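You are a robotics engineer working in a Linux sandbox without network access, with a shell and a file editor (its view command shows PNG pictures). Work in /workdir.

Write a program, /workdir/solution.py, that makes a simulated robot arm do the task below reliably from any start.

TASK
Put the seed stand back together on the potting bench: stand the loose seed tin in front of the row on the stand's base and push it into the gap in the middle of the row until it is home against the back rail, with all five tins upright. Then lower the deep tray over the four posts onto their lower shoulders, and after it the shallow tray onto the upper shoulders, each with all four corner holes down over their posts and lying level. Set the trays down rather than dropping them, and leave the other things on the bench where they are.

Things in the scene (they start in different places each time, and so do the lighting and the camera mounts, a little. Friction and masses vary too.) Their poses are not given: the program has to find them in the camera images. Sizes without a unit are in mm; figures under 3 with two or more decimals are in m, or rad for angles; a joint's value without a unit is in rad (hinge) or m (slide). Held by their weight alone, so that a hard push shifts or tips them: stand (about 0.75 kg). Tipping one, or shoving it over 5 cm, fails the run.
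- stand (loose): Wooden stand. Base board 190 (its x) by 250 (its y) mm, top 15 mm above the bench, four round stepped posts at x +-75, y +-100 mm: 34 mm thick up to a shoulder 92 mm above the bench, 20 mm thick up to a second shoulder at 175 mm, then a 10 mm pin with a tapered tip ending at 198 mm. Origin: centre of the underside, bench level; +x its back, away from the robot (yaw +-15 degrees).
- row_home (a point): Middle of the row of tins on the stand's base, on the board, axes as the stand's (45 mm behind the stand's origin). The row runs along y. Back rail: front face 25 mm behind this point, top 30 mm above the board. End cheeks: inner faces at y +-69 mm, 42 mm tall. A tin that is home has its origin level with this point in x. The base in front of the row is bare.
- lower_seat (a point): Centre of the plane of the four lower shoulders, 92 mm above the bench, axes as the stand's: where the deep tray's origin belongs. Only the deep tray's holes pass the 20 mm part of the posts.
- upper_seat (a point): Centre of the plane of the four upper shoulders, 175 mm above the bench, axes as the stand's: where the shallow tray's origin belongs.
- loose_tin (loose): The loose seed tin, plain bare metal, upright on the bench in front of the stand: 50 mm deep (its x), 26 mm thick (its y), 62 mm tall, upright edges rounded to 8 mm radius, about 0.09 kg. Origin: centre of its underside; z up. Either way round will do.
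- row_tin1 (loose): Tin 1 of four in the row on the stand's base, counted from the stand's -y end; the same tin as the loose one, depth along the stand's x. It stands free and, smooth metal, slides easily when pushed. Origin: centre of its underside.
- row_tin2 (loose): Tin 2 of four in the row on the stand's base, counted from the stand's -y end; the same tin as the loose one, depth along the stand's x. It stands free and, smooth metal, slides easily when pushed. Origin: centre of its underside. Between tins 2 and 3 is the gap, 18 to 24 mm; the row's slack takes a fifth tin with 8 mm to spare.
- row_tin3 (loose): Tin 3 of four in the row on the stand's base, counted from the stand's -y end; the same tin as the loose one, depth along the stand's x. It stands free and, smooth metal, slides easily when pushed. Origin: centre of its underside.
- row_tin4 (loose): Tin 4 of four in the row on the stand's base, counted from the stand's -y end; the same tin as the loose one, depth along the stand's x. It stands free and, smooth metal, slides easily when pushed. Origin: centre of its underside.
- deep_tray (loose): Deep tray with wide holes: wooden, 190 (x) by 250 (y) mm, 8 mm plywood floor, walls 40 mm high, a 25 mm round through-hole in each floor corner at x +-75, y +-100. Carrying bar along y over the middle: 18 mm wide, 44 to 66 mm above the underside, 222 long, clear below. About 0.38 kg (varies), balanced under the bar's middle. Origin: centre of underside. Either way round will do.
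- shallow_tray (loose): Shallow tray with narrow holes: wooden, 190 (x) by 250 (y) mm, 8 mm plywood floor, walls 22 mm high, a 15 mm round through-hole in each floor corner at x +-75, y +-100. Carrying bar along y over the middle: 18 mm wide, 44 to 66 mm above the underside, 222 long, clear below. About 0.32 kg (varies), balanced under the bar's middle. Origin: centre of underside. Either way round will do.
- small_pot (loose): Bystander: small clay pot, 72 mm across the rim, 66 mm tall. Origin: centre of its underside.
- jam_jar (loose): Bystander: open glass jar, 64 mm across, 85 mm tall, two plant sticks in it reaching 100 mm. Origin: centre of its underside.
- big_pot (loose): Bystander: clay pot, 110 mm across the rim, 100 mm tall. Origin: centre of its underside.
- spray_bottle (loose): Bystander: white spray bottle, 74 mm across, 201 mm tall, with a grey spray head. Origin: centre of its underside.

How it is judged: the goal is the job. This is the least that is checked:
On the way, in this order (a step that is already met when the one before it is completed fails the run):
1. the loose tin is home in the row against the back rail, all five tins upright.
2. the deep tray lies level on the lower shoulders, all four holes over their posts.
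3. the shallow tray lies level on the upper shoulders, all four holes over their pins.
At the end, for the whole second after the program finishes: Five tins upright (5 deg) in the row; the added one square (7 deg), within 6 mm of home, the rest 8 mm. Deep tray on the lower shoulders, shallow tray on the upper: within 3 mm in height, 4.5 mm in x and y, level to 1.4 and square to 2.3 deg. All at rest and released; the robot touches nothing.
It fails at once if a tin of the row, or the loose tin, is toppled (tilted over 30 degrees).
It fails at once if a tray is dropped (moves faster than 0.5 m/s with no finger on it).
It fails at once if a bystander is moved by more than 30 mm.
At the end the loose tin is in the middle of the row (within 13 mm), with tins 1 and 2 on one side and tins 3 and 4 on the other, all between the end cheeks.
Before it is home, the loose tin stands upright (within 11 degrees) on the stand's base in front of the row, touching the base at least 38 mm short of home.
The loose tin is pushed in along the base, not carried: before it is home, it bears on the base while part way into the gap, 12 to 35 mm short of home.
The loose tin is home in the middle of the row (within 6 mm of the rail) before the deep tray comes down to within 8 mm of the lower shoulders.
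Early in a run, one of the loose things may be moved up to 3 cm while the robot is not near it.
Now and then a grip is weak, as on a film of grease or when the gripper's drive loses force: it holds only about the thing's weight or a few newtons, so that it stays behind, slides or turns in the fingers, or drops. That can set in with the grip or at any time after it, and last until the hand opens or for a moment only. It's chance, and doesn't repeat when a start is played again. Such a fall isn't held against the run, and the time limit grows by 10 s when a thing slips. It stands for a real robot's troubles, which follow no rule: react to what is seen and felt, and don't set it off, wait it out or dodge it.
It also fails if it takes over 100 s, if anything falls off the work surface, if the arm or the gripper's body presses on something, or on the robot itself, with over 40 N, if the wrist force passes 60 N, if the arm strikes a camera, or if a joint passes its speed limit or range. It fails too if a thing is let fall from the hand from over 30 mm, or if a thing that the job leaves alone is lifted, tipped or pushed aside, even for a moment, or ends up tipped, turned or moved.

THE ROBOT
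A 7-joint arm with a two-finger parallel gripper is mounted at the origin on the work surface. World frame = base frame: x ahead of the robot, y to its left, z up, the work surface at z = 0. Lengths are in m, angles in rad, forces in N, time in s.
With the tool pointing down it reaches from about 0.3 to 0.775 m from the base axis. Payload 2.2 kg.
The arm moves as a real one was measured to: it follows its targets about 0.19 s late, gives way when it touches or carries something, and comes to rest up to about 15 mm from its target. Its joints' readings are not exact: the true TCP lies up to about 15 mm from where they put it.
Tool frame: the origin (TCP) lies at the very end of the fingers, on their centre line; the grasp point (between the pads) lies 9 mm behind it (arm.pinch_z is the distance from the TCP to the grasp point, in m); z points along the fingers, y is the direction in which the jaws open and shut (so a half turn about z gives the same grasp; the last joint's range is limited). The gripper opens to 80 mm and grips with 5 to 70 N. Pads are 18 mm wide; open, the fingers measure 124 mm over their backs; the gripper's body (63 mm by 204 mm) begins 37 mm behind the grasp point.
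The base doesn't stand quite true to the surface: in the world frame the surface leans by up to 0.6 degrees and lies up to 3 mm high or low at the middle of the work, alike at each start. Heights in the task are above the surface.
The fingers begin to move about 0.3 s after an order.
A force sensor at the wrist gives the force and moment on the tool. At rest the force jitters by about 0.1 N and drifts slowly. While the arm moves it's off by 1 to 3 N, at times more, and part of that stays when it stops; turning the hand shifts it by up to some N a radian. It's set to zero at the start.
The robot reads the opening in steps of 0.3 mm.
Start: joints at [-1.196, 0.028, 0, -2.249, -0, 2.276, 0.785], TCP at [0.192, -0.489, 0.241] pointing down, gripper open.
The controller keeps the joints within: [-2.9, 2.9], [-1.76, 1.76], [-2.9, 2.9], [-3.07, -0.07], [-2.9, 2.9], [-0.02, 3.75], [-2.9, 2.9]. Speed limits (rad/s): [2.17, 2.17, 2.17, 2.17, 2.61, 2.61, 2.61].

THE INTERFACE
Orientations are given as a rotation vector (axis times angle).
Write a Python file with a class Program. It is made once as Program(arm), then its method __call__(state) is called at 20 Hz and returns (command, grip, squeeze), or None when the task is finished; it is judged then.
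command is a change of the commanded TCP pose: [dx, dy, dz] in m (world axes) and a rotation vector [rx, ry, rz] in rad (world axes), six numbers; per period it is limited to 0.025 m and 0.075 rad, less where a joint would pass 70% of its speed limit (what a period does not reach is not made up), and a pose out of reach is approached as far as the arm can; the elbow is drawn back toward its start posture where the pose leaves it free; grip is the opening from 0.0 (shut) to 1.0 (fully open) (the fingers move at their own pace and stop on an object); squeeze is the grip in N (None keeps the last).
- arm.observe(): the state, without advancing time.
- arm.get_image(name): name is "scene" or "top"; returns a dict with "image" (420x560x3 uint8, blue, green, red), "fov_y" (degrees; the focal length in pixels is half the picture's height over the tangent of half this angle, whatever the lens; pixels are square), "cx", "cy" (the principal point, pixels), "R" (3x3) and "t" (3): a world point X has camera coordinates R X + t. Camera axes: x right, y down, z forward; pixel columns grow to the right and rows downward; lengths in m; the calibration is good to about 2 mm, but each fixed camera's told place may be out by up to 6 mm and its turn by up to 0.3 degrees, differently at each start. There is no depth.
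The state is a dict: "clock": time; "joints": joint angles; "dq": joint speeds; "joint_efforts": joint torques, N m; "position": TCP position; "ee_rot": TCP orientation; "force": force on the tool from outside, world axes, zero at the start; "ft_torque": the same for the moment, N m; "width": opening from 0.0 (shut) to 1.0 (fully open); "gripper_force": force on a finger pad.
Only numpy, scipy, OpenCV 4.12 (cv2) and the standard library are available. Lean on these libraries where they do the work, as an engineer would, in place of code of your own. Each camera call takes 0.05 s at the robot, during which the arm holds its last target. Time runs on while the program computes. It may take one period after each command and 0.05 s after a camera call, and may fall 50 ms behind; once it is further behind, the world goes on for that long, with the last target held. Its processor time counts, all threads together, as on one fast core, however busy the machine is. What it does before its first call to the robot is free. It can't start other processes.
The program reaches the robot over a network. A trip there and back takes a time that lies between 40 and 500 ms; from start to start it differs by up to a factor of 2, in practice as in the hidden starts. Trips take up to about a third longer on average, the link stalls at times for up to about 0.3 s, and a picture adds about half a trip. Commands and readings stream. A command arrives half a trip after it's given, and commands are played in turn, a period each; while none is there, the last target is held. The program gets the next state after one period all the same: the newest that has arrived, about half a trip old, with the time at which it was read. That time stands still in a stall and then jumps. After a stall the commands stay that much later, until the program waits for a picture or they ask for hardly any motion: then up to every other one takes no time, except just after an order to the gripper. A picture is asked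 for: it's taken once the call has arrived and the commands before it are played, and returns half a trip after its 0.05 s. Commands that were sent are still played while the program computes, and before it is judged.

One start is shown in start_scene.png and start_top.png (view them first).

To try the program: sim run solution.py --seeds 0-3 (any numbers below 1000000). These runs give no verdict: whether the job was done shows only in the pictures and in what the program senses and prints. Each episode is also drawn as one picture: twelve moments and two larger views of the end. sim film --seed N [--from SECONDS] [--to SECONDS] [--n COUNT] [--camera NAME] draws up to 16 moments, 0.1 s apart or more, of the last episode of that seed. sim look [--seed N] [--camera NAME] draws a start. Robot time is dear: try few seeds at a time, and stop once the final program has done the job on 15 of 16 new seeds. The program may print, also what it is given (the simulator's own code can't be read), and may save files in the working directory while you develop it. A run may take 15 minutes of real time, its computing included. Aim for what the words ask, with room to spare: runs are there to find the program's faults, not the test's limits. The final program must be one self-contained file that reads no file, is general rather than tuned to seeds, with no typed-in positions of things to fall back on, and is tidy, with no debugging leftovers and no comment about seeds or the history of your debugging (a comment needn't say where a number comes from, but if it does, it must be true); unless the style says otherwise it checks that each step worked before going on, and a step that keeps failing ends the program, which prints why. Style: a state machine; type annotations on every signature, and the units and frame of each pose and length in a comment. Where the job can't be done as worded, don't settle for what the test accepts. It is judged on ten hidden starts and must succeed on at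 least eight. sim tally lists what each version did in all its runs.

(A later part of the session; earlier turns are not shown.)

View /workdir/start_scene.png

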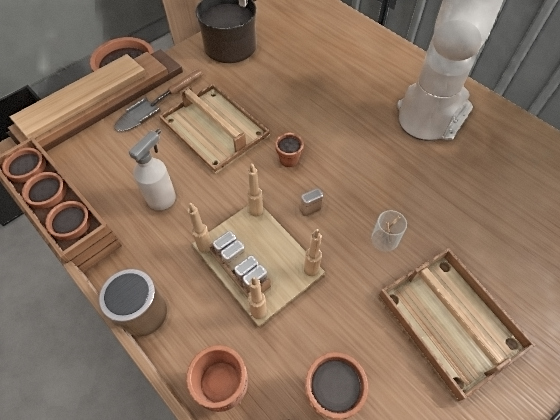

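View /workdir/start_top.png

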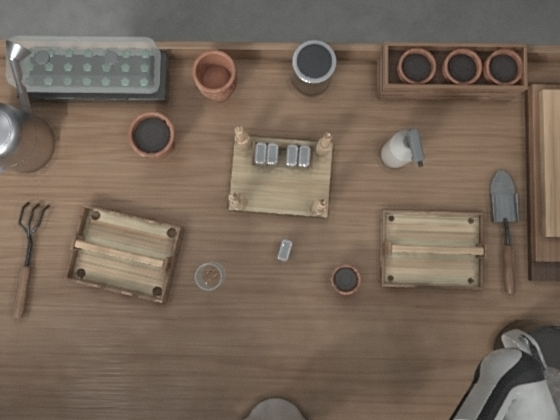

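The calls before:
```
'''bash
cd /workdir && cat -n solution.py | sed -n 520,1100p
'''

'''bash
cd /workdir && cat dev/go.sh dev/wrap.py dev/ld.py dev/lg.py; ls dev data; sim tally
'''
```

```text
   520	    for label in range(1, count):
   521	        spot = (labels == label).astype(np.uint8)
   522	        grown = cv2.dilate(spot, np.ones((3, 3)))
   523	        ring = cv2.dilate(spot, np.ones((5, 5))) > grown
   524	        if not 130e-6 < spot.sum() / scale ** 2 < 290e-6:
   525	            continue
   526	        dull, bright = np.percentile(patch[ring], [10, 90])
   527	        if dull > 0.55 * bright and np.percentile(view.greyness[v0:v1, u0:u1][ring], 10) > GREY:
   528	            moments = cv2.moments((dark - 0.1).clip(0) * grown)
   529	            spots.append(np.array([moments["m10"], moments["m01"]]) / moments["m00"] + [u0, v0])
   530	    spots = [spot for spot in spots if np.linalg.norm(spot - pixel) < reach * scale]
   531	    return min(spots, key=lambda spot: np.linalg.norm(spot - pixel), default=None)
   532	
   533	
   534	# ---------------------------------------------------------------- motion
   535	
   536	PERIOD = 0.05  # s
   537	LAG = 7  # periods from a command to the reading that shows it
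   538	TRIM_GAIN = 1.2  # 1/s
   539	MAX_TRIM = np.array([0.025] * 3 + [0.06] * 3)  # m, rad
   540	LEVER = 0.125  # m, tray's middle to a hole: turns an angle into a length
   541	BUMP = 18.0  # N
   542	
   543	# The arm's links (modified Denavit-Hartenberg: a in m, d in m, alpha in quarter turns), and a
   544	# spring and friction model that matches its recorded tracking errors.
   545	LINKS = ((0, 0.333, 0), (0, 0, -1), (0, 0.316, 1), (0.0825, 0, 1), (-0.0825, 0.384, -1),
   546	         (0, 0, 1), (0.088, 0, 1))
   547	FLANGE, TCP = 0.107, 0.2192  # m along the last joint's axis
   548	JOINT_STIFFNESS = np.diag([40.0, 30, 50, 25, 35, 25, 10])  # N m/rad
   549	FLANGE_STIFFNESS = np.diag([400.0] * 3 + [15.0] * 3)  # N/m, N m/rad
   550	FRICTION = np.array([0.2, 0.45, 0.2, 0.75, 0.35, 0.7, 0.25])  # N m, kept on the low side
   551	FRICTION_BIAS = np.array([0, 0, 0, -0.25, 0, -0.22, 0])  # N m
   552	FRICTION_RAMP = np.array([0.003, 0.0015, 0.003, 0.002, 0.005, 0.003, 0.008])  # rad
   553	
   554	
   555	def twist_size(twist: Array) -> float:
   556	    return float(np.hypot(np.linalg.norm(twist[:3]), LEVER * np.linalg.norm(twist[3:])))
   557	
   558	
   559	def jacobians(joints: Array) -> list[Array]:
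   560	    """Twist (arm frame) per joint angle, of the flange and of the TCP."""
   561	    link, origins, axes = Pose(np.zeros(3), np.eye(3)), [], []
   562	    for (a, d, alpha), angle in zip(LINKS, joints):
   563	        turn = Rotation.from_euler("XZ", [alpha * np.pi / 2, angle]).as_matrix()
   564	        link = link @ Pose(np.array([a, 0, 0]) + d * turn[:, 2], turn)
   565	        origins.append(link.p)
   566	        axes.append(link.R[:, 2])
   567	    return [np.c_[np.cross(axes, link.apply(length * UP) - origins), axes].T
   568	            for length in (FLANGE, TCP)]
   569	
   570	
   571	def assistance(joints: Array, error: Array, load: float) -> Array:
   572	    """Twist of the target that bears the load (N) and undoes the friction against the error."""
   573	    flange, tcp = jacobians(joints)
   574	    way = np.clip(np.linalg.pinv(tcp) @ error / FRICTION_RAMP, -1, 1)
   575	    torque = FRICTION * way + FRICTION_BIAS + load * tcp[2]
   576	    return tcp @ np.linalg.solve(JOINT_STIFFNESS + flange.T @ FLANGE_STIFFNESS @ flange, torque)
   577	
   578	
   579	class Setback(Exception):
   580	    """A step did not work; the message says why."""
   581	
   582	
   583	class Hand:
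   584	    """Moves the TCP to poses in the bench frame and feels what it touches.
   585	
   586	    The arm is soft and has friction: the command is the reference, plus the assistance that a
   587	    model of the arm asks for, plus a slow integrator (trim) for what the model misses.
   588	    """
   589	
   590	    def __init__(self, state: dict[str, Any]) -> None:
   591	        self.offset = np.zeros(3)  # m, bench frame less arm frame
   592	        self.forces: deque[Array] = deque(maxlen=3)
   593	        self.clock = -np.inf
   594	        self.read(state)
   595	        self.reference = self.commanded = self.reading  # arm frame
   596	        self.history = deque([self.reference] * LAG, maxlen=LAG)
   597	        self.trim = np.zeros(6)  # twist, arm frame
   598	        self.opening, self.squeeze = FULL_OPENING, 30.0  # m, N
   599	        self.held_width: float | None = None  # m, while something is carried
   600	        self.load = 0.0  # N
   601	
   602	    def read(self, state: dict[str, Any]) -> None:
   603	        self.fresh = state["clock"] > self.clock  # false while the link stalls
   604	        self.clock = state["clock"]
   605	        self.reading = Pose(np.array(state["position"]),
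   606	                            Rotation.from_rotvec(state["ee_rot"]).as_matrix())
   607	        self.joints = np.array(state["joints"])
   608	        self.width = state["width"] * FULL_OPENING
   609	        self.pad_force = state["gripper_force"]
   610	        self.joint_speeds = np.array(state["dq"])
   611	        if self.fresh:
   612	            self.forces.append(np.array(state["force"]))
   613	
   614	    def command(self) -> tuple[Array, float, float]:
   615	        self.history.append(self.reference)
   616	        assist = assistance(self.joints, self.reading.twist_to(self.reference), self.load)
   617	        step = self.commanded.twist_to(self.reference.nudged(self.trim + assist))
   618	        step /= max(1.0, np.linalg.norm(step[:3]) / 0.024, np.linalg.norm(step[3:]) / 0.072)
   619	        self.commanded = self.commanded.nudged(step)
   620	        return step, self.opening / FULL_OPENING, self.squeeze
   621	
   622	    @property
   623	    def pose(self) -> Pose:
   624	        """Where the tool is, bench frame."""
   625	        return self.reading.shifted(self.offset)
   626	
   627	    @property
   628	    def target(self) -> Pose:
   629	        """Where the tool is sent, bench frame."""
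   630	        return self.reference.shifted(self.offset)
   631	
   632	    @target.setter
   633	    def target(self, pose: Pose) -> None:
   634	        self.reference = pose.shifted(-self.offset)
   635	
   636	    @property
   637	    def force(self) -> Array:
   638	        """Smoothed force on the tool, N, world axes."""
   639	        return np.mean(self.forces, axis=0)
   640	
   641	    @property
   642	    def holding(self) -> bool:
   643	        return self.held_width is not None and abs(self.width - self.held_width) < 0.007
   644	
   645	    def tick(self) -> Steps:
   646	        """Let one period pass, watching for a collision and for the loss of what is held."""
   647	        yield
   648	        if self.held_width is not None and not self.holding:
   649	            raise Setback("it slipped out of the fingers")
   650	        if np.linalg.norm(self.force) > BUMP:
   651	            raise Setback("the hand ran into something")
   652	
   653	    def wait(self, seconds: float) -> Steps:
   654	        for _ in range(round(seconds / PERIOD)):
   655	            yield from self.tick()
   656	
   657	    def correct(self, free: Array | None = None) -> float:
   658	        """One step of the trim, except along the free direction; returns the error (m)."""
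   659	        error = self.reading.twist_to(self.history[0])
   660	        if free is not None:
   661	            error[:3] -= free * (error[:3] @ free)
   662	        if self.fresh:
   663	            self.trim = np.clip(self.trim + TRIM_GAIN * PERIOD * error, -MAX_TRIM, MAX_TRIM)
   664	        return twist_size(error)
   665	
   666	    def rest(self) -> Steps:
   667	        """Wait until the tool has stopped."""
   668	        yield from self.wait(0.3)
   669	        for _ in range(24):
   670	            if self.fresh and twist_size(jacobians(self.joints)[1] @ self.joint_speeds) < 0.007:
   671	                return
   672	            yield from self.tick()
   673	
   674	    def settle(self, tolerance: float, patience: float, free: Array | None = None) -> Steps:
   675	        """Trim until within tolerance (m) of the target, for at most patience (s)."""
   676	        yield from self.wait(LAG * PERIOD)
   677	        for _ in range(round(patience / PERIOD)):
   678	            if self.correct(free) < tolerance:
   679	                return
   680	            yield from self.tick()
   681	
   682	    def move(self, *goals: Pose, speed: float = 0.4) -> Steps:
   683	        """Go through the goals (bench frame) at up to speed (m/s), rounding the corners."""
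   684	        start = last = self.target
   685	        legs, begin = [], 0.0
   686	        for goal in goals:
   687	            twist, last = last.twist_to(goal), goal
   688	            distance, angle = np.linalg.norm(twist[:3]), np.linalg.norm(twist[3:])
   689	            duration = max(1.5 * distance / speed, angle / 0.9, np.sqrt(5 * distance), 0.2)
   690	            legs.append((begin, duration, twist))
   691	            begin += duration - 0.2
   692	        for time in np.arange(PERIOD, begin + 0.2 + PERIOD, PERIOD):
   693	            pose = start
   694	            for begin, duration, twist in legs:
   695	                share = np.clip((time - begin) / duration, 0, 1)
   696	                pose = pose.nudged(twist * share ** 2 * (3 - 2 * share))
   697	            self.target = pose
   698	            yield from self.tick()
   699	
   700	    def slide(self, goal: Pose, direction: Array, speed: float, limit: float,
   701	              zero: Array | None = None, steer: bool = True) -> Steps:
   702	        """Go along the line through goal (bench frame), in direction, at speed (m/s).
   703	
   704	        Stops and returns True when opposed by limit (N) more than the force zero.
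   705	        """
   706	        zero = self.force if zero is None else zero
   707	        left, pace = (goal.p - self.target.p) @ direction, 0.0
   708	        while left > 0:
   709	            if self.fresh:
   710	                pace = min(speed, pace + 0.4 * PERIOD, max(np.sqrt(0.5 * left), min(speed, 0.04)))
   711	                left = max(0.0, left - pace * PERIOD)
   712	            self.target = goal.shifted(-left * direction)
   713	            if steer:
   714	                self.correct(direction)
   715	            yield from self.tick()
   716	            if (zero - self.force) @ direction > limit:
   717	                return True
   718	        return False
   719	
   720	    def close(self, squeeze: float) -> None:
   721	        self.opening, self.squeeze = 0.0, squeeze
   722	
   723	    def await_grip(self, expected: float) -> Steps:
   724	        """Wait until the closing fingers hold something of the expected width (m)."""
   725	        for _ in range(24):
   726	            if self.pad_force > 0.7 * self.squeeze and abs(self.width - expected) < 0.004:
   727	                self.held_width = self.width
   728	                return
   729	            yield from self.tick()
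   730	        raise Setback(f"no firm grip ({self.width * 1000:.0f} mm, {self.pad_force:.0f} N)")
   731	
   732	    def lift(self, goal: Pose, weight: float, speed: float) -> Steps:
   733	        """Take up the weight (N) and rise to goal (bench frame), unless the grip is felt to fade."""
   734	        self.load = weight
   735	        for _ in self.move(goal, speed=speed):
   736	            yield
   737	            if self.holding and self.pad_force < 0.6 * self.squeeze:
   738	                raise Setback("the grip went weak")
   739	
   740	    def release(self, opening: float) -> Steps:
   741	        """Stay where the tool is, stop bearing the load and open to opening (m)."""
   742	        self.target = self.pose
   743	        self.held_width, self.load, self.opening = None, 0.0, opening
   744	        for _ in range(40):
   745	            yield
   746	            if self.width > opening - 0.004:
   747	                return
   748	
   749	
   750	# ---------------------------------------------------------------- the job
   751	
   752	class State(Enum):
   753	    CALIBRATE = auto()
   754	    INSPECT = auto()
   755	    PICK_TIN = auto()
   756	    STAND_TIN = auto()
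   757	    PUSH_TIN = auto()
   758	    PICK_TRAY = auto()
   759	    SEAT_TRAY = auto()
   760	    RECOVER = auto()
   761	    DONE = auto()
   762	
   763	
   764	MAX_TRIES = 4
   765	
   766	
   767	class Program:
   768	    """State machine: each state is a generator that returns the next state.
   769	
   770	    Every step ends in INSPECT, which sees what has been achieved and chooses the next step.
   771	    A step that goes wrong raises a Setback, which leads there by way of RECOVER.
   772	    """
   773	
   774	    def __init__(self, arm: Any) -> None:
   775	        self.arm = arm
   776	        self.hand = Hand(arm.observe())
   777	        self.cameras: list[Pose | None] = [None, None]  # top, scene; bench frame
   778	        self.hand_sighted = False
   779	        self.stand = place()  # bench frame; set by CALIBRATE
   780	        self.jar = np.zeros(3)  # m, bench frame; set by INSPECT
   781	        self.gap_y = 0.0  # m, stand frame; set by INSPECT
   782	        self.thing = place()  # tin or tray to be handled next, bench frame; set by INSPECT
   783	        self.in_hand = place()  # that thing in the tool frame, once gripped
   784	        self.way_back: list[Pose] = []  # tool poses (bench frame) passed since it was gripped
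   785	        self.pushes = 0
   786	        self.tin_home = False
   787	        self.trays_left = [DEEP, SHALLOW]
   788	        self.steps = self.run()
   789	
   790	    def __call__(self, state: dict[str, Any]) -> tuple[Array, float, float] | None:
   791	        self.hand.read(state)
   792	        try:
   793	            next(self.steps)
   794	        except StopIteration:
   795	            return None
   796	        return self.hand.command()
   797	
   798	    def run(self) -> Steps:
   799	        handlers = {
   800	            State.CALIBRATE: self.calibrate, State.INSPECT: self.inspect,
   801	            State.PICK_TIN: self.pick_tin, State.STAND_TIN: self.stand_tin,
   802	            State.PUSH_TIN: self.push_tin, State.PICK_TRAY: self.pick_tray,
   803	            State.SEAT_TRAY: self.seat_tray, State.RECOVER: self.recover,
   804	        }
   805	        tries: Counter[tuple[State, int]] = Counter()
   806	        state, trouble = State.CALIBRATE, "the result did not pass inspection"
   807	        while state is not State.DONE:
   808	            step = (state, len(self.trays_left))
   809	            if tries[step] == MAX_TRIES:
   810	                print(f"Giving up: {state.name} keeps failing; last trouble: {trouble}.")
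   811	                return
   812	            tries[step] += 1
   813	            try:
   814	                state = yield from handlers[state]()
   815	            except Setback as setback:
   816	                trouble = str(setback)
   817	                print(f"{self.hand.clock:.1f} s, {state.name}: {trouble}.")
< truncated lines 299-320 >
...   def sight_hand(self, views: Sequence[View]) -> None:
   840	        """Update the shift between arm and bench frame from where the wrist's window shows."""
   841	        expected = self.hand.pose.apply(WINDOW)
   842	        spread = 0.003 if self.hand_sighted else 0.012  # m
   843	        found = [(view, pixel) for view in views
   844	                 if (pixel := find_window(view, expected)) is not None]
   845	
   846	        def residuals(shift: Array) -> Array:
   847	            return np.concatenate([(view.project(expected + shift) - pixel) / 0.4
   848	                                   for view, pixel in found] + [shift / spread])
   849	
   850	        shift = solve(residuals, np.zeros(3))
   851	        if found and np.linalg.norm(residuals(shift)) < 6:
   852	            self.hand.offset = self.hand.offset + shift
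   853	            self.hand_sighted = True
   854	        if not self.hand_sighted:
   855	            raise Setback("the wrist cannot be made out")
   856	
   857	    def sight_stand(self, views: Sequence[View]) -> None:
   858	        bare = locate(views, partial(stand_model, ()), self.stand)
   859	        if bare.quality < BARE_STAND and DEEP in self.trays_left:
   860	            bare = best((bare, find_stand(views)))
   861	        if bare.quality >= BARE_STAND:
   862	            self.stand = bare.pose
   863	            return
   864	        # Under a tray little of the board shows, and shade shifts its edges by about 2 mm.
   865	        covered = locate(views, partial(stand_model, (DEEP,)), self.stand)
   866	        if covered.quality > 0.7 and twist_size(self.stand.twist_to(covered.pose)) > 0.0035:
   867	            self.stand = covered.pose
   868	
   869	    def sight_held_tray(self) -> Steps:
   870	        """Measure how the tray sits in the hand; this takes up the arm's own error too."""
   871	        views = yield from self.look()
   872	        model, expected = partial(tray_model, self.tray), self.hand.pose @ self.in_hand
   873	        sighting = locate(views, model, expected, 0.014, 0.04, ANY_WAY)
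   874	        if sighting.quality < 0.48:
   875	            sighting = best((sighting, locate_askew(views, model, [expected])))
   876	        if sighting.quality < 0.35:
   877	            raise Setback(f"the {self.tray.name} is not seen in the hand")
   878	        self.in_hand = self.hand.pose.inv() @ sighting.pose
   879	
   880	    def lookout(self, z: float) -> Pose:
   881	        """Tool pose (bench frame) on the stand's axis, out of the cameras' way, at height z."""
   882	        x = (LOOKOUT_X - self.stand.p[0]) / np.cos(self.stand.yaw)
   883	        return self.stand @ place(x, 0, z) @ JAWS_ALONG_X
   884	
   885	    def withdraw(self, z: float) -> Steps:
   886	        """Rise to z (m, bench frame) and back off to the lookout."""
   887	        yield from self.hand.move(self.hand.target.at_height(z), self.lookout(max(z, LOOKOUT_Z)))
   888	
   889	    # -- taking stock
   890	
   891	    def calibrate(self) -> Steps:
   892	        """Make the cameras agree with each other and with the bench, then go to the lookout."""
   893	        self.cameras = [None, None]
   894	        views = yield from self.look()
   895	        stand = find_stand(views[:1])
   896	        things = [stand] + [find_tray(views[:1], tray, stand.pose) for tray in (DEEP, SHALLOW)]
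   897	        models = [partial(stand_model, ()), partial(tray_model, DEEP), partial(tray_model, SHALLOW)]
   898	        self.cameras = adjust_cameras(views, models, [thing.pose for thing in things])
   899	        for view, camera in zip(views, self.cameras):
   900	            view.pose = camera
   901	        things = [locate(views, model, thing.pose) for model, thing in zip(models, things)]
   902	        if things[0].quality < BARE_STAND or min(thing.quality for thing in things) < SEEN:
   903	            raise Setback("the cameras do not agree on the stand and the trays")
   904	        self.stand = things[0].pose
   905	        yield from self.hand.move(self.lookout(LOOKOUT_Z))
   906	        return State.INSPECT
   907	
   908	    def inspect(self) -> Steps:
   909	        views = yield from self.look()
   910	        self.sight_stand(views)
   911	        if self.tin_home:
   912	            return self.next_for_tray(views)
   913	        self.sight_hand(views)
   914	        return self.next_for_tin(views)
   915	
   916	    def next_for_tin(self, views: Sequence[View]) -> State:
   917	        tin = find_tin(views, self.stand)
   918	        if tin.quality < SEEN:
   919	            raise Setback("the loose tin is not seen upright")
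   920	        self.thing = facing_ahead(tin.pose)
   921	        local = self.stand.inv() @ self.thing
   922	        x, y, z = local.p
   923	        row = find_row(views, self.stand, 0.004 if x > 0 else 0.0)
   924	        if min(lid.quality for lid in row) < 0.3:
   925	            raise Setback("a tin of the row is not seen upright")
   926	        self.gap_y = float(np.mean([self.stand.inv().apply(lid.pose.p)[1] for lid in row[1:3]]))
   927	        square = abs(local.yaw) < (0.06 if self.pushes < 3 else 0.1)
   928	        if x > HOME_X - 0.003 and abs(y) < 0.01 and square:
   929	            self.tin_home = True
   930	            return self.next_for_tray(views)
   931	        nose_y = y + TIN_HALF[0] * np.sin(local.yaw)
   932	        lined_up = z > 0 and abs(nose_y - self.gap_y) < 0.0035 and abs(local.yaw) < 0.1
   933	        no_room_to_grip = x > STAGE_X + 0.012
   934	        if lined_up or no_room_to_grip:
   935	            return State.PUSH_TIN
   936	        self.jar = find_jar(views[0], self.thing.p)
   937	        return State.PICK_TIN
   938	
   939	    def next_for_tray(self, views: Sequence[View]) -> State:
   940	        seat = self.stand.at_height(self.tray.seat_z)
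   941	        sighting = locate(views, partial(tray_model, self.tray), seat, 0.006, 0.03, ANY_WAY)
   942	        if sighting.quality < CLEARLY_SEEN:
   943	            sighting = best((sighting, find_tray(views, self.tray, self.stand)))
   944	        if sighting.quality < SEEN:
   945	            raise Setback(f"the {self.tray.name} is not to be found")
   946	        self.thing = facing_ahead(sighting.pose)
   947	        miss = np.abs(seat.twist_to(self.thing))
   948	        if np.all(miss < [0.006, 0.006, 0.004, 0.025, 0.025, 0.04]):
   949	            self.trays_left.pop(0)
   950	            return self.next_for_tray(views) if self.trays_left else State.DONE
   951	        if self.thing.tilt > 0.5:
   952	            raise Setback(f"the {self.tray.name} leans too far to be gripped")
   953	        return State.PICK_TRAY
   954	
   955	    def recover(self) -> Steps:
   956	        """Put back whatever is still held, let go and get out of the cameras' way."""
   957	        hand = self.hand
   958	        hand.target, hand.trim = hand.pose, np.zeros(6)
   959	        for _ in range(LAG):
   960	            yield  # unwatched: the force of a collision takes this long to fade
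   961	        if hand.holding:
   962	            way, self.way_back = self.way_back[::-1], []
   963	            yield from hand.move(*way, speed=0.3 if self.tin_home else 0.12)
   964	            yield from hand.rest()
   965	            yield from self.set_down(self.thing @ self.in_hand.inv())
   966	        yield from hand.release(0.064)
   967	        yield from self.withdraw(max(hand.pose.p[2] + 0.045, LOOKOUT_Z))
   968	        return State.INSPECT
   969	
   970	    # -- gripping and setting down
   971	
   972	    def take(self, grip: Pose, width: float, squeeze: float) -> Steps:
   973	        """Come down on the thing and grip it; grip is the tool in its frame, width in m."""
   974	        hand, grasp = self.hand, self.thing @ grip
   975	        if (yield from hand.slide(grasp, grasp.R[:, 2], 0.08, 4.0)):
   976	            raise Setback("the fingers met something on the way down")
   977	        yield from hand.settle(0.003, 1.2)
   978	        hand.close(squeeze)
   979	        self.sight_hand((yield from self.look()))
   980	        yield from hand.await_grip(width)
   981	        seen = hand.pose.inv() @ self.thing
   982	        self.in_hand = Pose(seen.p * [1, 0, 1], seen.R)  # closing has centred it between the jaws
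   983	        self.way_back = []
   984	
   985	    def set_down(self, resting: Pose) -> Steps:
   986	        """Lower what is held until it bears, expected with the tool at resting (bench frame)."""
   987	        hand = self.hand
   988	        zero, limit = hand.force, hand.load + 1.2
   989	        if not (yield from hand.slide(resting.shifted(0.015 * UP), -UP, 0.08, limit + 1, zero)):
   990	            yield from hand.slide(resting.shifted(-0.018 * UP), -UP, 0.02, limit, zero)
   991	
   992	    # -- the tin
   993	
   994	    def clearance(self, tool: Pose) -> float:
   995	        """Level distance (m) from the gripper's body at this pose (bench frame) to posts and jar."""
   996	        centres = tool.inv().apply(np.vstack([self.stand.apply(POSTS), self.jar]))[:, :2]
   997	        distances = np.linalg.norm((abs(centres) - HAND_HALF).clip(0), axis=1)
   998	        return float(np.min(distances - ([0.01] * 4 + [JAR_RADIUS - 0.01])))
   999	
  1000	    def tin_grip(self) -> Pose:
  1001	        """Tool pose in the tin's frame: askew on its round edges if the hand needs the room."""
  1002	        grips = [place(z=TIN_GRIP_Z, yaw=skew) @ JAWS_ALONG_X
  1003	                 for skew in (0.0, 0.14, -0.14, 0.28, -0.28, 0.42, -0.42)]
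  1004	        return max(grips, key=lambda grip: min(self.clearance(self.thing @ grip), 0.01))
  1005	
  1006	    def pick_tin(self) -> Steps:
  1007	        """Check from close by that the tin has not moved, then grip it from above."""
  1008	        hand = self.hand
  1009	        over = (self.thing @ self.tin_grip()).shifted(0.045 * UP)
  1010	        past_porch = self.stand.inv().apply(over.p)[0] - PORCH_X
  1011	        aside = over.shifted(-self.stand.R[:, 0] * max(past_porch + 0.02, 0.04) - [0, 0.04, 0])
  1012	        hand.opening = FULL_OPENING
  1013	        yield from hand.move(aside)
  1014	        views = yield from self.look()
  1015	        self.sight_hand(views)
  1016	        self.sight_stand(views)
  1017	        sighting = locate(views[1:], lid_model, self.thing, 0.03, 0.2)
  1018	        if sighting.quality < 0.7:
  1019	            raise Setback("the tin is no longer where it was seen")
  1020	        if twist_size(self.thing.twist_to(sighting.pose)) > 0.005:
  1021	            self.thing = sighting.pose
  1022	        grip = self.tin_grip()
  1023	        over = (self.thing @ grip).shifted(0.04 * UP)
  1024	        yield from hand.move(over.shifted(-self.stand.R[:, 0] * max(past_porch, 0.0)), over)
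  1025	        yield from self.take(grip, 2 * TIN_HALF[0], 30.0)
  1026	        return State.STAND_TIN
  1027	
  1028	    def stand_tin(self) -> Steps:
  1029	        """Carry the tin low between the front posts and stand it before the gap."""
  1030	        hand, tool = self.hand, self.in_hand.inv()
  1031	        x, y, z = self.stand.inv().apply(self.thing.p)
  1032	        aim_y = self.gap_y - CARRY_VEER * (STAGE_X - x)
  1033	
  1034	        def carrying(x: float, y: float) -> Pose:
  1035	            """Tool pose (bench frame) with the tin square over x, y (m, stand frame)."""
  1036	            return self.stand @ place(x, y, TIN_CARRY_Z) @ tool
  1037	
  1038	        def advance(x: float) -> Steps:
  1039	            if (yield from hand.slide(carrying(x, aim_y), self.stand.R[:, 0], 0.1, 5.0)):
  1040	                raise Setback("the tin caught on something")
  1041	
  1042	        lifted = self.thing.at_height(TIN_CARRY_Z) @ tool
  1043	        yield from hand.lift(lifted, TIN_WEIGHT, 0.08)
  1044	        self.way_back = [lifted]
  1045	        if z < BOARD_TOP / 2:
  1046	            way = [lifted.shifted(self.stand.R[:, 0] * min(0.0, PORCH_X - x)),
  1047	                   carrying(min(x, PORCH_X), np.clip(y, -0.01, 0.01))]
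  1048	            yield from hand.move(*way, speed=0.12)
  1049	            self.way_back += way
  1050	            yield from advance(STAGE_X - 0.028)
  1051	            views = yield from self.look()
  1052	            self.sight_hand(views)
  1053	            self.sight_stand(views)
  1054	        else:
  1055	            yield from hand.move(carrying(min(x, STAGE_X), aim_y), speed=0.1)
  1056	        yield from advance(STAGE_X)
  1057	        yield from hand.settle(0.0012, 1.2, UP)
  1058	        yield from self.set_down(self.stand @ place(STAGE_X, aim_y, BOARD_TOP) @ tool)
  1059	        yield from hand.release(0.066)
  1060	        yield from self.withdraw(BOARD_TOP + TIN_TOP + 0.03)
  1061	        return State.INSPECT
  1062	
  1063	    def push_tin(self) -> Steps:
  1064	        """Push the tin low down with the shut fingertips until the back rail stops it.
  1065	
  1066	        The gap guides the tin's nose, while its tail clings to the fingertips: they square the
  1067	        tin by drawing the tail in behind the nose.
  1068	        """
  1069	        hand, ahead = self.hand, self.stand.R[:, 0]
  1070	        tail, nose = (self.stand.inv() @ self.thing).apply(np.outer([-1, 1], [TIN_HALF[0], 0, 0]))
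  1071	        home = HOME_X - TIN_HALF[0]  # of the tail; also where the row begins
  1072	        in_gap = nose[0] > home + 0.012
  1073	
  1074	        def pusher(x: float, y: float) -> Pose:
  1075	            """Tool pose (bench frame) with the fingertips at x, y (m, stand frame)."""
  1076	            y -= PUSH_VEER * (np.clip(x, tail[0], home) - tail[0])
  1077	            return self.stand @ place(x - PUSH_LEAD, y, PUSH_Z, pitch=PUSH_PITCH) @ JAWS_ALONG_X
  1078	
  1079	        hand.close(20.0)
  1080	        start = pusher(tail[0] - 0.016, tail[1])
  1081	        yield from hand.move(start.shifted(0.03 * UP - 0.024 * ahead), start)
  1082	        self.sight_hand((yield from self.look()))
  1083	        hand.target = start
  1084	        yield from hand.settle(0.002, 1.0, ahead)
  1085	        zero, end_y = hand.force, tail[1] if in_gap else self.gap_y
  1086	        legs = ((home - 0.042, tail[1], 0.03, 4.5), (home - 0.002, end_y, 0.028, 4.5),
  1087	                (home + 0.025, end_y, 0.012, 2.5))  # x, y, speed, force limit
  1088	        for x, y, speed, limit in legs:
  1089	            if (yield from hand.slide(pusher(x, y), ahead, speed, limit, zero)):
  1090	                break
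  1091	        if in_gap:
  1092	            hand.target = hand.target.shifted((nose[1] - tail[1]) * self.stand.R[:, 1])
  1093	            yield from hand.settle(0.001, 1.2, ahead)
  1094	        self.pushes += 1
  1095	        yield from hand.move(hand.pose.shifted(-0.03 * ahead + 0.01 * UP), self.lookout(LOOKOUT_Z))
  1096	        return State.INSPECT
  1097	
  1098	    # -- the trays
  1099	
  1100	    def pick_tray(self) -> Steps:
```

```text
#!/bin/bash
cd /workdir; cat solution.py dev/wrap.py > dev/logged.py; sim run dev/logged.py --seeds $1

# ---- development wrapper (logging only)
import pickle as _pk, os as _os, time as _tm
np.set_printoptions(precision=1,suppress=True,linewidth=200)
def _f6(p): return np.r_[p.p*1e3,Rotation.from_matrix(p.R).as_euler('xyz',degrees=True)]
_Base=Program; _L={'log':[],'shots':[],'ev':[]}
def _say(*a): print('%5.1f'%_L['prog'].hand.clock,*a)
class _Arm:
    def __init__(s,a): s.a=a
    def observe(s): return s.a.observe()
    def get_image(s,n):
        d=s.a.get_image(n); p=_L['prog']; _L['shots'].append(dict(d,name=n,clock=p.hand.clock,state=_L.get('state'),hand=(p.hand.pose.p,p.hand.pose.R),joints=p.hand.joints,offset=p.hand.offset,stand=p.stand and (p.stand.p,p.stand.R),cams=[c and (c.p,c.R) for c in p.cameras],in_hand=(p.in_hand.p,p.in_hand.R),seated=2-len(p.trays_left))); return d
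_slide=Hand.slide
def _s(h,goal,direction,speed,limit,zero=None,steer=True):
    z=h.force if zero is None else zero
    r=yield from _slide(h,goal,direction,speed,limit,zero,steer)
    if r: _say('   contact v',speed,'short',round(float((goal.p-h.pose.p)@direction*1e3),1),'dF',h.force-z,'at(stand)',(_L['prog'].stand.inv()@h.pose).p*1e3)
    return r
Hand.slide=_s
_settle=Hand.settle
def _s2(h,tol,pat,free=None):
    t=h.clock; yield from _settle(h,tol,pat,free); e=h.pose.twist_to(h.target)
    if _V: _say('   settle %.1fs'%(h.clock-t),e[:3]*1e3,np.degrees(e[3:]),'trim',h.trim[:3]*1e3)
Hand.settle=_s2
_V=_os.path.exists('/workdir/dev/verbose')
class Program(_Base):
    def __init__(s,arm):
        _L['prog']=s; super().__init__(_Arm(arm))
        for n in 'calibrate inspect pick_tin stand_tin push_tin pick_tray seat_tray recover wriggle'.split():
            def w(n=n,f=getattr(s,n)):
                _L['state']=n
                if _V or n in('recover','wriggle'): _say(n.upper())
                r=yield from f()
                if n=='wriggle': _say('  ->',r)
                if n=='inspect': _say(n,'stand',_f6(s.stand)[[0,1,5]],'thing',_f6(s.stand.inv()@s.thing),'gap %.1f'%(s.gap_y*1e3),'->',r.name)
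                if n=='pick_tin': _say('  tin in hand',_f6((s.in_hand.inv()@JAWS_ALONG_X.inv())),'clear %.0f'%(1e3*s.clearance(s.hand.pose)),'jar',s.jar[:2]*1e3)
                return r
            setattr(s,n,w)
    def sight_hand(s,v):
        n=sum(find_window(x,s.hand.pose.apply(WINDOW)) is not None for x in v); o=s.hand.offset; super().sight_hand(v); n*=o is not s.hand.offset
        if _V or n==0: _say('   hand',n,s.hand.offset*1e3)
    def sight_held_tray(s,*a):
        o=s.in_hand; yield from super().sight_held_tray(*a); _say('   held change',_f6(o.inv()@s.in_hand))
    def next_for_tray(s,views):
        seat=s.stand.at_height(s.tray.seat_z); g=locate(views,partial(tray_model,s.tray),seat,.006,.03,ANY_WAY)
        if g.quality>.3: _say('   on seat?',s.tray.name,_f6(seat.inv()@g.pose),round(g.quality,2))
        return super().next_for_tray(views)
    def next_for_tin(s,views):
        try: return super().next_for_tin(views)
        finally:
            if s.tin_home:
                t=find_tin(views,s.stand); _say('   tin home',_f6(s.stand.inv()@t.pose)[[0,1,5]],round(t.quality,2),*[_f6(s.stand.inv()@r.pose)[[0,1,5]] for r in find_row(views,s.stand,.004)])
    def __call__(s,st):
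        try: r=super().__call__(st)
        except Exception:
            import traceback; print(traceback.format_exc()); r=None
        h=s.hand; _L['log'].append((st['clock'],_L.get('state'),h.pose.p,h.target.p,np.array(st['force']),np.array(st['ft_torque']),h.width,h.pad_force,h.trim.copy(),h.pose.twist_to(h.target)))
        if r is None or (st['clock']>97 and not _L.get('saved')):
            _L['saved']=1; i=0
            while _os.path.exists(f'/workdir/data/r{i}.pkl'): i+=1
            _pk.dump({k:_L[k] for k in('log','shots')},open(f'/workdir/data/r{i}.pkl','wb')); print('saved',i)
        return r
import pickle,sys,time; sys.path.insert(0,'.')
from solution import *
np.set_printoptions(precision=1,suppress=True,linewidth=190)
def f6(p): return np.r_[p.p*1e3,Rotation.from_matrix(p.R).as_euler('xyz',degrees=True)]
def looks(i):
    S=pickle.load(open(f'data/r{i}.pkl','rb'))['shots']; out=[]
    cams=[Pose(*c) for c in S[-1]['cams']]
    for a,b in zip(S[::2],S[1::2]): out.append((b,[View(a,cams[0]),View(b,cams[1])]))
    return out
def draw(v,model,pose,centre=None,w=90,k=5):
    m=Edges(v,model,pose,1.5); a=cv2.resize(v.image,None,fx=k,fy=k,interpolation=2)
    for u in v.project(pose.apply(m.points)): cv2.circle(a,tuple(((u+.5)*k).astype(int).tolist()),1,(0,0,255),-1)
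    for u in m.pixels[m.weights>0]: cv2.circle(a,tuple(((u+.5)*k).astype(int).tolist()),1,(255,255,0),-1)
    c=v.project(pose.p+[0,0,.04]); return cv2.getRectSubPix(a,(2*w*k,2*w*k),tuple((c*k).tolist()))
import pickle,sys,numpy as np
np.set_printoptions(precision=1,suppress=True,linewidth=200)
L=pickle.load(open(f'data/r{sys.argv[1]}.pkl','rb'))['log']; a,b,k=float(sys.argv[2]),float(sys.argv[3]),int(sys.argv[4])
for r in [r for r in L if a<=r[0]<=b][::k]: print('%.2f'%r[0],r[2]*1e3,'e',r[9][:3]*1e3,np.degrees(r[9][3:]),'F',r[4],'M',np.round(r[5]*100).astype(int),'w %.1f %.0f'%(r[6]*1e3,r[7]),'trim',r[8][:3]*1e3)
data:
c0.pkl
c1.pkl
c10.pkl
c11.pkl
c2.pkl
c3.pkl
c4.pkl
c5.pkl
c6.pkl
c7.pkl
c8.pkl
c9.pkl
e0.pkl
e1.pkl
init.pkl
r0.pkl
r1.pkl
r10.pkl
r11.pkl
r12.pkl
r13.pkl
r2.pkl
r3.pkl
r4.pkl
r5.pkl
r6.pkl
r7.pkl
r8.pkl
r9.pkl

dev:
cap.py
exp1.py
exp2.py
fake.py
fr.py
go.sh
ld.py
lg.py
logged.py
probe.py
t1.py
t10.py
t11.py
t12.py
t13.py
t14.py
t15.py
t16.py
t2.py
t3.py
t4.py
t5.py
t6.py
t7.py
t8.py
t9.py
tinonly.py
touch.py
v.py
v1.py
v2.py
v3.py
v4.py
vis.py
wrap.py
version 1, dev/cap.py: 12 runs, on seeds 0-11; peak wrist force 0 N, highest fall 0 mm, largest shift of a thing to be left alone 0 mm
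version 2, dev/exp1.py: 1 runs, on seeds 0; peak wrist force 3 N, highest fall 0 mm, largest shift of a thing to be left alone 0 mm
version 3, dev/exp2.py: 1 runs, on seeds 1; peak wrist force 6 N, highest fall 0 mm, largest shift of a thing to be left alone 0 mm
version 4, dev/touch.py: 2 runs, on seeds 2-3; peak wrist force 10 N, highest fall 0 mm, largest shift of a thing to be left alone 0 mm
version 5, dev/logged.py: 1 runs, on seeds 0; peak wrist force 6 N, highest fall 0 mm, largest shift of a thing to be left alone 0 mm
version 6, dev/logged.py: 2 runs, on seeds 1-2; peak wrist force 6 N, highest fall 0 mm, largest shift of a thing to be left alone 0 mm
version 7, dev/logged.py: 3 runs, on seeds 3-5; peak wrist force 8 N, highest fall 0 mm, largest shift of a thing to be left alone 0 mm
version 8, dev/logged.py: 4 runs, on seeds 3-6; peak wrist force 6 N, highest fall 0 mm, largest shift of a thing to be left alone 0 mm
version 9, dev/logged.py: 4 runs, on seeds 6-9; peak wrist force 8 N, highest fall 0 mm, largest shift of a thing to be left alone 0 mm
The program as it stands hasn't run.
```

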